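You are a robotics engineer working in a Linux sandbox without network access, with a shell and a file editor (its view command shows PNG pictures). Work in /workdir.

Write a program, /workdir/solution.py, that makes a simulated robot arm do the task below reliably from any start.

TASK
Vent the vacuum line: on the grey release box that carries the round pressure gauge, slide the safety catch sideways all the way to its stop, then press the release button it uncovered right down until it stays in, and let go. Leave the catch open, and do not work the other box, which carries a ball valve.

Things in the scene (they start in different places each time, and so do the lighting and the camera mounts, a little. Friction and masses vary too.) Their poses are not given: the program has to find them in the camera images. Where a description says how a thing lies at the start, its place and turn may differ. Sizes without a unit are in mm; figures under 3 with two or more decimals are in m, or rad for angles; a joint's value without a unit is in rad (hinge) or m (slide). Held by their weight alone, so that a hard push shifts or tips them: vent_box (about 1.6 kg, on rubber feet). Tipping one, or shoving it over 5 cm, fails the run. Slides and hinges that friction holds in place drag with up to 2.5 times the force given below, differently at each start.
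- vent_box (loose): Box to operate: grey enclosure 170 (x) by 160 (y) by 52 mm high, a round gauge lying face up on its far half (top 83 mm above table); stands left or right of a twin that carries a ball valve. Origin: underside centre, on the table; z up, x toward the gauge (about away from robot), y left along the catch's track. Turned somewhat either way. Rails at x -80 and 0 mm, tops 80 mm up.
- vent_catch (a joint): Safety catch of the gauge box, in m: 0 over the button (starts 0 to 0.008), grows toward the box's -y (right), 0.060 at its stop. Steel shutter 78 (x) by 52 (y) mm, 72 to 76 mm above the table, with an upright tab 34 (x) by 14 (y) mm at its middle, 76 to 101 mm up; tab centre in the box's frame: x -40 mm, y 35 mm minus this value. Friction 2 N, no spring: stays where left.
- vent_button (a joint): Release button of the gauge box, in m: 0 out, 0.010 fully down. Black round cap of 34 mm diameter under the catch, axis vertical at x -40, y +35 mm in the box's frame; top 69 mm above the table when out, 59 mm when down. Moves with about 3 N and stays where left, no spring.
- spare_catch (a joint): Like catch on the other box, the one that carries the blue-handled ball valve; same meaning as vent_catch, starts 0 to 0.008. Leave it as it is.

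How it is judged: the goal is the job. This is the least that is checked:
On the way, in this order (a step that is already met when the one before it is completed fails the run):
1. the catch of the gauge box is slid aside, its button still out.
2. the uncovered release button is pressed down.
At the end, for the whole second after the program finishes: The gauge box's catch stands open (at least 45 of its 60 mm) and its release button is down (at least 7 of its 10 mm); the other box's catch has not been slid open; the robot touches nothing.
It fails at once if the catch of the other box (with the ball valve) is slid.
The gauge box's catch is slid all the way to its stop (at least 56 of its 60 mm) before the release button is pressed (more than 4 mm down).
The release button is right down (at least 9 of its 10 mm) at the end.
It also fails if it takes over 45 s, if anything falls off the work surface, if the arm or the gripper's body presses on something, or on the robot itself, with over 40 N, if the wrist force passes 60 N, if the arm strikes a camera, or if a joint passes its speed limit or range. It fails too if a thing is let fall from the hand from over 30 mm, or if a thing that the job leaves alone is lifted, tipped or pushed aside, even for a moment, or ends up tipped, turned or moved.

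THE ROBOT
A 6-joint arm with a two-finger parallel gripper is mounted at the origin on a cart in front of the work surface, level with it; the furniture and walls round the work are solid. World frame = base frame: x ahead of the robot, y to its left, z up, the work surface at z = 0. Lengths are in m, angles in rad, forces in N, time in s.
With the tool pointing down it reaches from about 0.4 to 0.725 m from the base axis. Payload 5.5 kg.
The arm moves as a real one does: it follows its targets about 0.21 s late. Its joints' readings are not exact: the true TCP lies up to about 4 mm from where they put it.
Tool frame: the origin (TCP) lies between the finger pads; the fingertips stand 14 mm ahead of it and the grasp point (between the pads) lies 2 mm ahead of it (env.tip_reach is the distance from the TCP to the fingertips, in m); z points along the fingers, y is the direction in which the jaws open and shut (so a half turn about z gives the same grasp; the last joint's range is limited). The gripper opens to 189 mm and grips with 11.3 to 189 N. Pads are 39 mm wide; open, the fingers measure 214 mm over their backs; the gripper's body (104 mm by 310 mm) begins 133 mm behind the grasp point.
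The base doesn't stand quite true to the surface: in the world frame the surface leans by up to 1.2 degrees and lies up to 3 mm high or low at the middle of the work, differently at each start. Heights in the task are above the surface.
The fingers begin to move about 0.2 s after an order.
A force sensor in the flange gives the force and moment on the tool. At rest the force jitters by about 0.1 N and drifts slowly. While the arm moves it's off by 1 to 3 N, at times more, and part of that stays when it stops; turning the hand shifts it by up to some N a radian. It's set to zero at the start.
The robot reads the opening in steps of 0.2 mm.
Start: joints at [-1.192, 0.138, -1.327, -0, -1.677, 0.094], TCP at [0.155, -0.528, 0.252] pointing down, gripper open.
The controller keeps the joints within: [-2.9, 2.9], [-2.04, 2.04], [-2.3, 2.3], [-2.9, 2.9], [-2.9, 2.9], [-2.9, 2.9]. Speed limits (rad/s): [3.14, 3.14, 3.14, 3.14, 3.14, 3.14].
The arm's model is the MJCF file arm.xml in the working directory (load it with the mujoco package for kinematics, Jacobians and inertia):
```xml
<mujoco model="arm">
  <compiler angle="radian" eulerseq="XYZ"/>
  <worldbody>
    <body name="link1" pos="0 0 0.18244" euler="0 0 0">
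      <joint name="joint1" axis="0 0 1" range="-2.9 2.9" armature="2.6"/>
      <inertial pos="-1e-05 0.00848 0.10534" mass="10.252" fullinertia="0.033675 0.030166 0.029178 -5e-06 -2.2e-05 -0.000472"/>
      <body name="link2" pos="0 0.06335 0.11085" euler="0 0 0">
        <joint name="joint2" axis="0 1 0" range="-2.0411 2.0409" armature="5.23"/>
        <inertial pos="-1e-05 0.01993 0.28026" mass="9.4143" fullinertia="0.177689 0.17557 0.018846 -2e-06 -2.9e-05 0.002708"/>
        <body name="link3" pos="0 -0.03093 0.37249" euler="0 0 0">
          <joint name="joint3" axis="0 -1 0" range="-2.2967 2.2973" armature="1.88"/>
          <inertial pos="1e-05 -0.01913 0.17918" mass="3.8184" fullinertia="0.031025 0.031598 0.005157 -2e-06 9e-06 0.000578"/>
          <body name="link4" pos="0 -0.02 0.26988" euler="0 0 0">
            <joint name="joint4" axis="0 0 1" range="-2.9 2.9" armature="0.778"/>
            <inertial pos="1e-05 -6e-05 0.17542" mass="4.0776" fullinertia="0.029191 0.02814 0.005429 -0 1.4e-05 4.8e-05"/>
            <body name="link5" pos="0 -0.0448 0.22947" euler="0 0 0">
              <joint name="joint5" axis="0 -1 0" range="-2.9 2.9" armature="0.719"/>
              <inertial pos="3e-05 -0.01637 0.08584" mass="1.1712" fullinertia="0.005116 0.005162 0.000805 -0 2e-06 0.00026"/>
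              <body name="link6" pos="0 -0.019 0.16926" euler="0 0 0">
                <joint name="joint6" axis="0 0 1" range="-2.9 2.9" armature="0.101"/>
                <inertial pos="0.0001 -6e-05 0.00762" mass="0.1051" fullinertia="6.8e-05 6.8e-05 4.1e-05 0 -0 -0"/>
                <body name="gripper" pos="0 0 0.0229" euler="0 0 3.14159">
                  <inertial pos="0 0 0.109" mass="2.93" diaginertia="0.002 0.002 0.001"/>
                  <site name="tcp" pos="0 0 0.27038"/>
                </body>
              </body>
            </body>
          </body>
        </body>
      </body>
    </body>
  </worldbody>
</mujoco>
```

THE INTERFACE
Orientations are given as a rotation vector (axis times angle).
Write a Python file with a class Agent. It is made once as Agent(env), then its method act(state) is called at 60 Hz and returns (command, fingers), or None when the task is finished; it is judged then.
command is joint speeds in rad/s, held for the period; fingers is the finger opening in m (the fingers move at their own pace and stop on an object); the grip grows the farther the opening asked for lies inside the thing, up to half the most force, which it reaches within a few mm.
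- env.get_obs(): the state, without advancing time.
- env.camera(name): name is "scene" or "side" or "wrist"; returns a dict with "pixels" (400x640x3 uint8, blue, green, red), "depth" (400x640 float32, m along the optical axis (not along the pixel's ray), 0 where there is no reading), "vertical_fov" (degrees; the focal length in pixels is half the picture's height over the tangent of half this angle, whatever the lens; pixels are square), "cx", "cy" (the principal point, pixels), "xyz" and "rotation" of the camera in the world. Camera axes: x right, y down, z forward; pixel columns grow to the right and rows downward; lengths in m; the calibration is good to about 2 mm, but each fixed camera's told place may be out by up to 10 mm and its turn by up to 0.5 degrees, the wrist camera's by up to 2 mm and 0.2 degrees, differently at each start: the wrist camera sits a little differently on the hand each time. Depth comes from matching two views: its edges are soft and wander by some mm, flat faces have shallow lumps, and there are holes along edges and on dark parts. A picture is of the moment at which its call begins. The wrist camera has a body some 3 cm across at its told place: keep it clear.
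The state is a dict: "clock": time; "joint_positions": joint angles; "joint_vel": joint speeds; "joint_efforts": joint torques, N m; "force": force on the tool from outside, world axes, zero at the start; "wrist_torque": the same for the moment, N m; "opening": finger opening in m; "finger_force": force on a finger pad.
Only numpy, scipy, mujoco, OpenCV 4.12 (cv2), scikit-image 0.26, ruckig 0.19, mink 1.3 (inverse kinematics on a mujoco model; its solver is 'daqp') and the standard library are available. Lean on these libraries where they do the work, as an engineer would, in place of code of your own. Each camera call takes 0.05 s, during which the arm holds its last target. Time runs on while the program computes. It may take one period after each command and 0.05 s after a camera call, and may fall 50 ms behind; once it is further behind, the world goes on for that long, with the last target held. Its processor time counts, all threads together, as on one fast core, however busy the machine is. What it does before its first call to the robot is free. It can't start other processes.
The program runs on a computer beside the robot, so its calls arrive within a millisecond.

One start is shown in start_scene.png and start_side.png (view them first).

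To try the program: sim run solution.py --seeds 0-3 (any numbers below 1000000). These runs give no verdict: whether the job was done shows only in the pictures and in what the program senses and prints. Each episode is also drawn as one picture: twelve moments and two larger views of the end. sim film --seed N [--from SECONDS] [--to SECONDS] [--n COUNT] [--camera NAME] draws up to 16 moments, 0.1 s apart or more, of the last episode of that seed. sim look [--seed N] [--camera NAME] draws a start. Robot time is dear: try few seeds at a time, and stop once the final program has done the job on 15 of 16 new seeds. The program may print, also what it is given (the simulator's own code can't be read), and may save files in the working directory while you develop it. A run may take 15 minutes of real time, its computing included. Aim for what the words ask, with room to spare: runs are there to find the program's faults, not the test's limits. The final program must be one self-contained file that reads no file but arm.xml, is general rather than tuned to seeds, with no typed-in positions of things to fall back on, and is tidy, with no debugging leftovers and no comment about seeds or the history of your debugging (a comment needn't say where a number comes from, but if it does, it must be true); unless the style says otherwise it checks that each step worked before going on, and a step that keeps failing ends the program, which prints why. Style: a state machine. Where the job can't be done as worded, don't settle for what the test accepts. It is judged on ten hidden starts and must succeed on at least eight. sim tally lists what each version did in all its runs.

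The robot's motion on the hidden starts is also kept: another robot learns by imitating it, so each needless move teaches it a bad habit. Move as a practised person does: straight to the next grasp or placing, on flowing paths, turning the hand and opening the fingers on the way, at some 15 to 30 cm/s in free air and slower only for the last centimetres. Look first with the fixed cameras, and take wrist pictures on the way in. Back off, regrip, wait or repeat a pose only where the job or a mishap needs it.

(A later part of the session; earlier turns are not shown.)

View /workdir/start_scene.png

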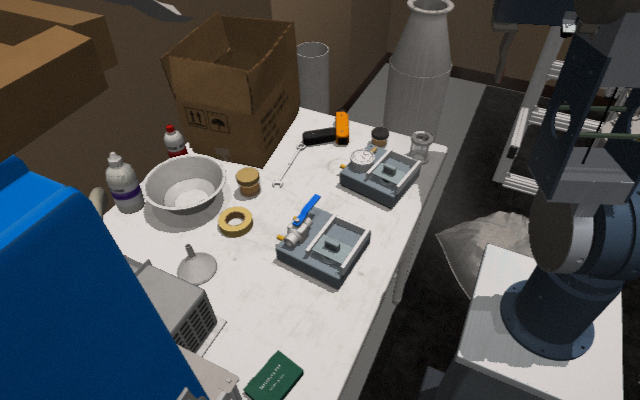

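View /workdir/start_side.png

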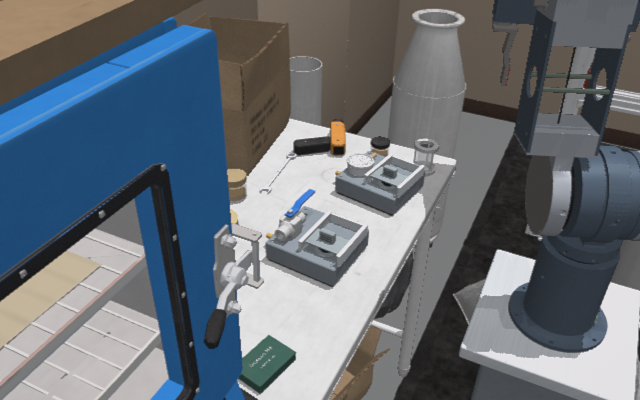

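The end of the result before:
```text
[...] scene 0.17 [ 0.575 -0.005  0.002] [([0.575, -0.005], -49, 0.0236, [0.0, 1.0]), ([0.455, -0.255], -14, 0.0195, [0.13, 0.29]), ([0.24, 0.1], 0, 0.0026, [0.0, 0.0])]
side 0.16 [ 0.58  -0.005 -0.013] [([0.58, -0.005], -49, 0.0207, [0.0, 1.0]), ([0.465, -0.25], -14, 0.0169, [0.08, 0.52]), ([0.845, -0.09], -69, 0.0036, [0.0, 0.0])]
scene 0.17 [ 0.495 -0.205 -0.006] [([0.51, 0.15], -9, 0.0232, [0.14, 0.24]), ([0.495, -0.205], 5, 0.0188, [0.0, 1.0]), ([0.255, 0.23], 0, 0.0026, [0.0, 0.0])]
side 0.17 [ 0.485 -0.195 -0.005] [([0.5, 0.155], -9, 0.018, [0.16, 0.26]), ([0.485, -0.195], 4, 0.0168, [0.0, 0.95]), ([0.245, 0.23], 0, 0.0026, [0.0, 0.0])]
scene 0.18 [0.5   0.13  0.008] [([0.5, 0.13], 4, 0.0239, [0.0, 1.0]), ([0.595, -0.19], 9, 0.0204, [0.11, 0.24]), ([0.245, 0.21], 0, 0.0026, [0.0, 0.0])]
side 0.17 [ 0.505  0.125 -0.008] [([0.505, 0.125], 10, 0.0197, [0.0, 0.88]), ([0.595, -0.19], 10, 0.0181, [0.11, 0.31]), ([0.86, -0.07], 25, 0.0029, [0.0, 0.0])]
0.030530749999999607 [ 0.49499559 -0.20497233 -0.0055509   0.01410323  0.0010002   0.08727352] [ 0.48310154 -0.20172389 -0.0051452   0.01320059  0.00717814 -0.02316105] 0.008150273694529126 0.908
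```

```bash
cd /workdir; sed -i 's/face > 0.4/face > 0.65/' solution.py
cat > wrap.txt <<'E'

import pickle as _p, time as _t
_Base=Agent
class _Env:
    def __init__(s,e): s.e=e; s.tip_reach=e.tip_reach; s.shots=[]
    def camera(s,n):
        c=s.e.camera(n); s.shots.append((n,s.now,s.name,c)); return c
class Agent(_Base):
    def __init__(s,env):
        super().__init__(_Env(env)); s.log=[]; s.last=None
    def act(s,st):
        s.env.now=st['clock']; s.env.name=s.last
        r=super().act(st); b=s.box
        if s.state.name!=s.last:
            s.last=s.state.name
            if b: print(f"{st['clock']:.2f} {s.last} box",(b.frame.pose(0,0,0)*1e3).round(1),f"c={b.catch*1e3:.1f} m={b.match:.2f} tip",(s.tip_on_box()*1e3).round(1),'F',s.force().round(1))
        if b: s.log.append((st['clock'],s.last,s.tip_on_box(),b.frame.to_local(s.arm.setpoint[:3]),s.force(),s.tip,None if r is None else r[0],st['opening'],st['force']))
        if r is None:
            f='data/r%d.pkl'%(_t.time_ns()//1000%10**10); print(f)
            _p.dump((s.log,s.env.shots,(b.frame.rotation.as_rotvec(),b.frame.origin)),open(f,'wb'))
        return r
E
cat solution.py wrap.txt > dev.py; sim run dev.py --seeds 0
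```

```text
seed 0: ran (16.43 s, 0.15 s of it while the program computed)
  peaks (forces smoothed over 0.04 s; joint_speed as a share of its limit): {'wrist_N': 5.87, 'joint_speed': 0.16}
  printed:
    0.00 FIND_BOX box [ 575.    -5.     1.9    6.8   16.7 -872.6] c=4.0 m=0.00 tip [ 126.1 -656.4  242.8] F [0. 0. 0.]
    0.22 APPROACH box [ 575.    -5.     1.9    6.8   16.7 -872.6] c=4.0 m=0.00 tip [ 126.1 -656.4  242.8] F [-0.   0.   0.1]
    3.20 DESCEND box [ 5.819e+02 -7.400e+00  2.000e-01  2.400e+00  7.500e+00 -8.484e+02] c=3.8 m=0.91 tip [ 20.4  -3.1 199. ] F [-0.5 -0.5 -0.8]
    4.12 SLIDE box [ 5.819e+02 -7.400e+00  2.000e-01  2.400e+00  7.500e+00 -8.484e+02] c=3.8 m=0.91 tip [-39.7  63.2 116.4] F [ 1.3 -0.  -0.4]
    6.78 CHECK_CATCH box [ 5.819e+02 -7.400e+00  2.000e-01  2.400e+00  7.500e+00 -8.484e+02] c=3.8 m=0.91 tip [-39.6 -11.4  87.4] F [-0.3  4.7 -2.3]
    CHECK_CATCH: the catch is open only 10 mm; trying again.
    7.13 SLIDE box [ 543.   -45.8    0.9    3.     7.3 -767. ] c=9.7 m=0.96 tip [-39.1  48.2  85.2] F [-0.9 -4.7  0.3]
    10.37 CHECK_CATCH box [ 543.   -45.8    0.9    3.     7.3 -767. ] c=9.7 m=0.96 tip [-39.8 -11.3  87.4] F [-1.1  1.5 -3. ]
    CHECK_CATCH: the catch is open only 24 mm; trying again.
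    10.72 SLIDE box [ 5.165e+02 -7.430e+01  6.000e-01  3.900e+00  6.800e+00 -6.387e+02] c=24.3 m=0.95 tip [-37.3  34.2  86.1] F [-0.5 -4.7  1.5]
    13.73 CHECK_CATCH box [ 5.165e+02 -7.430e+01  6.000e-01  3.900e+00  6.800e+00 -6.387e+02] c=24.3 m=0.95 tip [-39.7 -10.9  87.5] F [1.2 1.3 1.8]
    Giving up: CHECK_CATCH failed 3 times: the catch is open only 50 mm.
    14.07 GIVE_UP box [ 5.063e+02 -8.220e+01  5.000e-01  4.600e+00  6.400e+00 -5.407e+02] c=49.8 m=0.89 tip [-36.9   6.3  86.7] F [-1.1 -4.6  3. ]
    15.13 DONE box [ 5.063e+02 -8.220e+01  5.000e-01  4.600e+00  6.400e+00 -5.407e+02] c=49.8 m=0.89 tip [-34.   26.7 158.3] F [-2.4 -4.6  1.8]
    data/r3214126911.pkl
seed 0 drawn, picture: /workdir/pics/film_8_0.png
1 run
```

View /workdir/pics/film_8_0.png

```bash
cd /workdir; cat > lg.py <<'E'
import pickle,sys,numpy as np,cv2
np.set_printoptions(suppress=True,linewidth=200)
log,shots,_=pickle.load(open(sys.argv[1],'rb'))
a,b,k=float(sys.argv[2]),float(sys.argv[3]),int(sys.argv[4])
for l in [l for l in log if a<=l[0]<=b][::k]: print(f"{l[0]:.2f} {l[1]:12s}",(l[2]*1e3).round(1),(l[3]*1e3).round(1),l[4].round(1))
W=[cv2.resize(s[3]['pixels'][40:300,160:480],None,fx=2,fy=2,interpolation=2) for s in shots if s[0]=='wrist']
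cv2.imwrite('a.png',np.hstack(W[:4]))
E
python lg.py data/r3214126911.pkl 3.8 14 5
```

View /workdir/a.png

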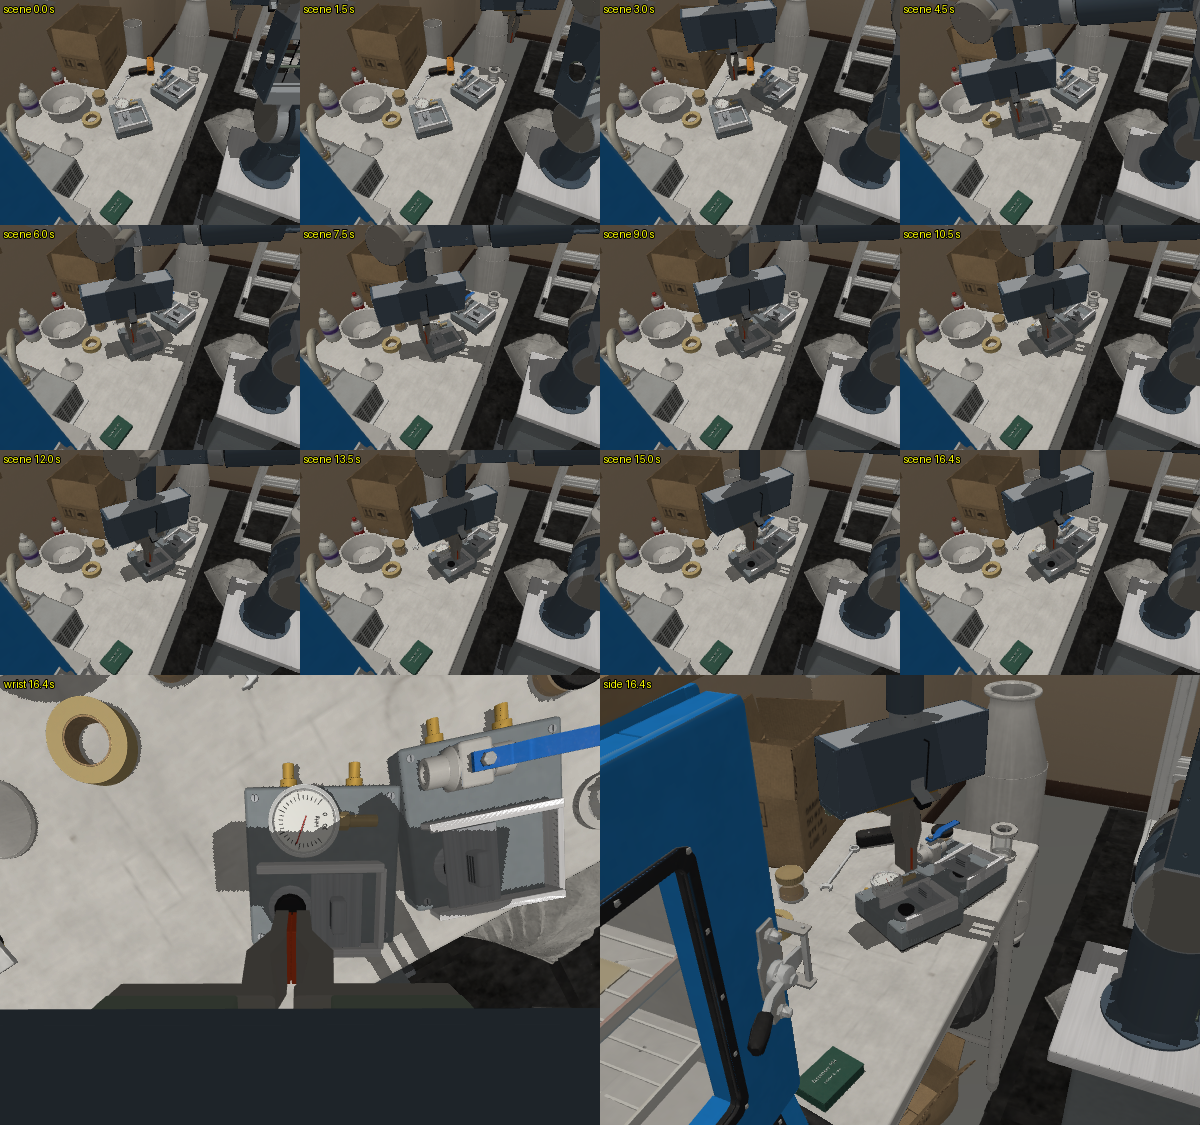

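```text
3.80 DESCEND      [-38.7  63.6 166.6] [-40.   61.7 130.3] [-0.9 -0.6  1.3]
3.88 DESCEND      [-39.3  63.4 153.2] [-40.   61.7 116.9] [-0.8 -0.4  0.1]
3.97 DESCEND      [-39.6  63.2 139.7] [-40.   61.7 104.2] [-1.7 -1.2 -0.7]
4.05 DESCEND      [-39.7  63.3 126.5] [-40.   61.7  94.5] [-1.9 -0.7  0.3]
4.13 SLIDE        [-39.7  63.2 114. ] [-40.   61.7  88.8] [ 1.7 -0.3 -0.5]
4.22 SLIDE        [-39.8  62.7 103.2] [-40.   60.4  87.1] [ 1.2  0.  -0.8]
4.30 SLIDE        [-39.9  62.2  95.6] [-40.   56.3  87. ] [ 0.9  0.4 -1.5]
4.38 SLIDE        [-40.4  60.9  90.7] [-40.   51.3  87. ] [ 0.3  0.  -0.6]
4.47 SLIDE        [-41.7  58.1  86.7] [-40.   46.3  87. ] [-0.3  1.3 -2. ]
4.55 SLIDE        [-41.9  54.3  85.9] [-40.   41.3  87. ] [ 0.   1.1 -0.8]
4.63 SLIDE        [-41.5  49.9  86.2] [-40.   36.3  87. ] [ 0.1  0.6 -0.3]
4.72 SLIDE        [-40.9  45.5  86.6] [-40.   31.3  87. ] [-1.   4.7 -3.5]
4.80 SLIDE        [-40.6  40.4  86.9] [-40.   26.3  87. ] [-0.   3.5 -3.8]
4.88 SLIDE        [-40.3  35.2  87.2] [-40.   21.3  87. ] [ 0.4  3.7 -3.4]
4.97 SLIDE        [-40.1  30.   87.3] [-40.   16.3  87. ] [-0.2  4.6 -3.5]
5.05 SLIDE        [-40.   24.9  87.4] [-40.   11.3  87. ] [ 0.3  3.9 -3.7]
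5.13 SLIDE        [-40.   19.8  87.4] [-40.    6.3  87. ] [-0.5  3.3 -4.1]
5.22 SLIDE        [-39.9  14.8  87.4] [-40.    1.6  87. ] [ 0.6  3.3 -3.7]
5.30 SLIDE        [-39.7   9.7  87.5] [-40.   -0.9  87. ] [ 0.2  4.3 -4. ]
5.38 SLIDE        [-39.6   5.   87.5] [-40.   -1.9  87. ] [-0.1  3.5 -2.9]
5.47 SLIDE        [-39.6   1.8  87.5] [-40.   -2.7  87. ] [ 0.1  3.  -3.3]
5.55 SLIDE        [-39.6  -0.2  87.5] [-40.   -3.5  87. ] [ 0.3  3.4 -3. ]
5.63 SLIDE        [-39.6  -1.6  87.5] [-40.   -4.4  87. ] [-0.3  3.7 -3. ]
5.72 SLIDE        [-39.6  -2.6  87.5] [-40.   -5.2  87. ] [ 0.3  4.1 -2.9]
5.80 SLIDE        [-39.6  -3.6  87.5] [-40.  -6.  87.] [ 0.3  4.3 -2.8]
5.88 SLIDE        [-39.6  -4.5  87.5] [-40.   -6.9  87. ] [ 0.2  4.5 -2.6]
5.97 SLIDE        [-39.6  -5.3  87.4] [-40.   -7.7  87. ] [ 0.5  4.7 -2.5]
6.05 SLIDE        [-39.6  -6.2  87.5] [-40.   -8.5  87. ] [-0.1  4.6 -2.6]
6.13 SLIDE        [-39.6  -7.1  87.4] [-40.   -9.4  87. ] [-0.3  4.7 -2.9]
6.22 SLIDE        [-39.6  -7.9  87.4] [-40.  -10.2  87. ] [ 0.1  4.5 -2.6]
6.30 SLIDE        [-39.6  -8.7  87.5] [-40. -11.  87.] [-0.   4.2 -2.9]
6.38 SLIDE        [-39.6  -9.6  87.4] [-40.  -11.5  87. ] [ 0.   4.7 -2.6]
6.47 SLIDE        [-39.6 -10.4  87.4] [-40.  -11.5  87. ] [-0.1  4.3 -2.4]
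6.55 SLIDE        [-39.6 -10.9  87.4] [-40.  -11.5  87. ] [ 0.1  4.  -2.5]
6.63 SLIDE        [-39.6 -11.2  87.4] [-40.  -11.5  87. ] [-0.2  4.5 -2.4]
6.72 SLIDE        [-39.6 -11.3  87.4] [-40.  -11.5  87. ] [-0.1  4.6 -2.4]
6.80 CHECK_CATCH  [-39.7 -11.4  87.4] [-40.  -11.5  87. ] [-0.3  4.6 -2.3]
6.88 CHECK_CATCH  [-39.6 -11.4  87.4] [-40.  -10.2  87. ] [-0.3  4.6 -2.5]
6.97 CHECK_CATCH  [-39.6 -11.4  87.4] [-40.   -5.3  87. ] [-0.4  4.5 -2.3]
7.05 CHECK_CATCH  [-39.6 -11.4  87.4] [-40.    3.7  87. ] [-0.1  4.7 -1. ]
7.13 SLIDE        [-39.1  48.2  85.2] [-37.3  72.5  86.2] [-0.9 -4.7  0.3]
7.27 SLIDE        [-37.1  60.2  85.4] [-36.5  81.9  86.2] [ 0.3 -1.9 -0.4]
7.35 SLIDE        [-36.6  67.9  85.9] [-36.1  85.2  86.2] [ 0.7 -3.   0.5]
7.43 SLIDE        [-36.1  75.5  86.1] [-36.1  83.   86.3] [ 0.2 -1.9  0.6]
7.52 SLIDE        [-35.9  80.1  86.3] [-36.2  78.3  86.3] [ 0.5 -0.6  0.4]
7.60 SLIDE        [-35.8  81.   86.4] [-36.5  73.3  86.3] [ 0.5 -1.4  0.6]
7.68 SLIDE        [-35.8  81.1  86.8] [-36.7  68.4  86.4] [-0.3 -2.1 -1.4]
7.77 SLIDE        [-35.5  79.1  88.3] [-36.9  63.4  86.4] [ 0.2 -0.6  1.1]
7.85 SLIDE        [-36.3  73.7  88.2] [-37.1  58.4  86.5] [ 0.3 -1.5  0.7]
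7.93 SLIDE        [-37.1  67.5  87.8] [-37.3  53.4  86.5] [-0.8 -1.6  0.7]
8.02 SLIDE        [-37.1  62.1  87.6] [-37.5  48.4  86.5] [ 0.  -3.1  0.4]
8.10 SLIDE        [-37.1  56.9  87.4] [-37.7  43.4  86.6] [-0.1 -1.8  0.5]
8.18 SLIDE        [-37.1  51.7  87.3] [-37.9  38.4  86.6] [-0.1 -2.9  0.5]
8.27 SLIDE        [-37.3  46.6  87.2] [-38.1  33.4  86.7] [ 0.2 -2.9  0.7]
8.35 SLIDE        [-37.2  42.1  87.3] [-38.3  28.4  86.7] [ 0.1  1.9 -0.4]
8.43 SLIDE        [-37.4  37.1  87.3] [-38.5  23.4  86.7] [-0.1  1.7 -0.9]
8.52 SLIDE        [-37.7  31.8  87.3] [-38.8  18.4  86.8] [-0.1  1.8 -0.7]
8.60 SLIDE        [-38.   26.7  87.3] [-39.   13.4  86.8] [ 0.2  1.7 -1.6]
8.68 SLIDE        [-38.2  21.7  87.2] [-39.2   8.4  86.8] [ 0.3  0.9 -1.8]
8.77 SLIDE        [-38.5  16.6  87.2] [-39.4   3.4  86.9] [ 0.5  2.3 -1.4]
8.85 SLIDE        [-38.7  11.6  87.2] [-39.5  -0.2  86.9] [-0.7  1.3 -2.4]
8.93 SLIDE        [-38.9   6.7  87.3] [-39.6  -1.5  86.9] [-0.4  0.  -2. ]
9.02 SLIDE        [-39.1   2.9  87.3] [-39.6  -2.4  86.9] [-0.1 -0.7 -1.8]
9.10 SLIDE        [-39.2   0.4  87.3] [-39.7  -3.2  86.9] [-0.4 -0.7 -2.6]
9.18 SLIDE        [-39.3  -1.2  87.3] [-39.7  -4.   86.9] [-0.1  0.5 -2.6]
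9.27 SLIDE        [-39.3  -2.3  87.3] [-39.7  -4.9  86.9] [-0.2  0.6 -2.4]
9.35 SLIDE        [-39.4  -3.3  87.3] [-39.8  -5.7  87. ] [ 0.   0.9 -2.8]
9.43 SLIDE        [-39.4  -4.2  87.3] [-39.8  -6.5  87. ] [-0.1  0.7 -3. ]
9.52 SLIDE        [-39.5  -5.1  87.3] [-39.8  -7.3  87. ] [-0.   0.6 -3.3]
9.60 SLIDE        [-39.5  -5.9  87.3] [-39.9  -8.2  87. ] [ 0.1  0.6 -2.8]
9.68 SLIDE        [-39.5  -6.7  87.3] [-39.9  -9.   87. ] [ 0.3  0.1 -2.9]
9.77 SLIDE        [-39.5  -7.6  87.4] [-39.9  -9.8  87. ] [ 0.   0.1 -3.1]
9.85 SLIDE        [-39.6  -8.4  87.4] [-40.  -10.7  87. ] [ 0.2  0.6 -2.7]
9.93 SLIDE        [-39.6  -9.2  87.4] [-40.  -11.5  87. ] [-0.2  0.3 -2.8]
10.02 SLIDE        [-39.6 -10.1  87.4] [-40.  -11.5  87. ] [-0.1  0.  -3. ]
10.10 SLIDE        [-39.7 -10.7  87.4] [-40.  -11.5  87. ] [-0.2  0.3 -2.8]
10.18 SLIDE        [-39.7 -11.1  87.4] [-40.  -11.5  87. ] [-0.6  1.3 -3.1]
10.27 SLIDE        [-39.7 -11.2  87.4] [-40.  -11.5  87. ] [-1.1  1.4 -3. ]
10.35 SLIDE        [-39.8 -11.3  87.4] [-40.  -11.5  87. ] [-1.   1.5 -3. ]
10.43 CHECK_CATCH  [-39.8 -11.3  87.4] [-40. -11.  87.] [-1.   1.5 -2.9]
10.52 CHECK_CATCH  [-39.8 -11.4  87.4] [-40.   -7.7  87. ] [-1.1  1.7 -2.9]
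10.60 CHECK_CATCH  [-39.8 -11.4  87.4] [-40.   -0.3  87. ] [-1.   1.7 -2.9]
10.68 CHECK_CATCH  [-40.4 -11.   86.5] [-40.   10.2  87. ] [ 1.8 -2.2  2.6]
10.82 SLIDE        [-35.8  42.5  86. ] [-32.7  64.6  87.2] [-0.4 -3.9  1.2]
10.90 SLIDE        [-34.2  50.4  86.5] [-31.9  70.5  87.2] [-0.2 -3.6  1.3]
10.98 SLIDE        [-32.5  58.8  86.9] [-31.8  70.2  87.2] [ 0.4 -2.1  0.8]
11.07 SLIDE        [-31.4  65.1  87.2] [-32.1  66.2  87.2] [ 0.5 -1.   1.1]
11.15 SLIDE        [-31.4  67.2  87.3] [-32.6  61.2  87.2] [-0.4 -2.2  0.7]
11.23 SLIDE        [-31.7  67.1  87.3] [-33.2  56.3  87.1] [-1.2 -3.2  0.4]
11.32 SLIDE        [-30.7  66.4  88.7] [-33.7  51.3  87.1] [-0.8 -2.5  1.1]
11.40 SLIDE        [-30.9  62.4  89.4] [-34.2  46.3  87.1] [-0.3 -2.4  1.6]
11.48 SLIDE        [-32.   56.8  88.9] [-34.7  41.4  87.1] [-0.5 -2.7 -0. ]
11.57 SLIDE        [-33.1  50.9  88.5] [-35.2  36.4  87.1] [-0.7 -2.6  1. ]
11.65 SLIDE        [-34.   45.1  88.2] [-35.7  31.4  87.1] [-0.6 -3.2  1.9]
11.73 SLIDE        [-35.1  39.8  87.9] [-36.2  26.4  87.1] [ 0.  -2.9  1.3]
11.82 SLIDE        [-35.8  34.5  87.8] [-36.7  21.5  87.1] [-0.2 -2.9  1.2]
11.90 SLIDE        [-36.1  29.7  87.7] [-37.2  16.5  87.1] [-0.2  1.   0.4]
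11.98 SLIDE        [-36.3  25.1  87.7] [-37.7  11.5  87. ] [ 1.3  2.4 -0.3]
12.07 SLIDE        [-36.8  20.1  87.7] [-38.2   6.5  87. ] [ 0.5  1.7 -0.4]
12.15 SLIDE        [-37.3  15.1  87.7] [-38.7   1.8  87. ] [0.7 2.1 0.1]
12.23 SLIDE        [-37.8  10.2  87.7] [-38.9  -0.9  87. ] [0.1 1.7 0.7]
12.32 SLIDE        [-38.3   5.7  87.6] [-39.   -1.9  87. ] [-0.5  1.5  0.1]
12.40 SLIDE        [-38.5   2.4  87.6] [-39.1  -2.7  87. ] [-0.2  1.1  1. ]
12.48 SLIDE        [-38.6   0.3  87.6] [-39.2  -3.5  87. ] [0.6 1.6 1.8]
12.57 SLIDE        [-38.7  -1.1  87.6] [-39.3  -4.3  87. ] [1.2 2.3 1.9]
12.65 SLIDE        [-38.9  -2.2  87.6] [-39.4  -5.2  87. ] [1.3 2.  2.1]
12.73 SLIDE        [-38.9  -3.2  87.6] [-39.4  -6.   87. ] [1.4 1.7 1.7]
12.82 SLIDE        [-39.   -4.1  87.6] [-39.5  -6.8  87. ] [1.3 2.2 1.8]
12.90 SLIDE        [-39.1  -4.9  87.6] [-39.6  -7.7  87. ] [1.5 1.9 1.9]
12.98 SLIDE        [-39.2  -5.7  87.6] [-39.7  -8.5  87. ] [1.9 1.5 2.2]
13.07 SLIDE        [-39.3  -6.6  87.5] [-39.8  -9.3  87. ] [2.  1.8 2. ]
13.15 SLIDE        [-39.4  -7.4  87.6] [-39.9 -10.2  87. ] [1.7 1.8 2.1]
13.23 SLIDE        [-39.4  -8.2  87.5] [-39.9 -11.   87. ] [1.6 1.7 2. ]
13.32 SLIDE        [-39.5  -9.   87.5] [-40.  -11.5  87. ] [1.9 1.  1.4]
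13.40 SLIDE        [-39.6  -9.8  87.5] [-40.  -11.5  87. ] [1.2 1.1 1.7]
13.48 SLIDE        [-39.6 -10.4  87.5] [-40.  -11.5  87. ] [0.5 1.2 1.9]
13.57 SLIDE        [-39.7 -10.7  87.5] [-40.  -11.5  87. ] [0.7 1.3 1.7]
13.65 SLIDE        [-39.7 -10.8  87.6] [-40.  -11.5  87. ] [1.  1.3 1.8]
13.73 CHECK_CATCH  [-39.7 -10.9  87.5] [-40.  -11.5  87. ] [1.2 1.3 1.8]
13.82 CHECK_CATCH  [-39.7 -10.9  87.5] [-40.  -10.7  87. ] [1.2 1.3 1.8]
13.90 CHECK_CATCH  [-39.7 -10.9  87.5] [-40.   -6.6  87. ] [1.3 1.2 1.7]
13.98 CHECK_CATCH  [-39.7 -10.9  87.5] [-40.    1.6  87. ] [1.2 1.  1.9]
```

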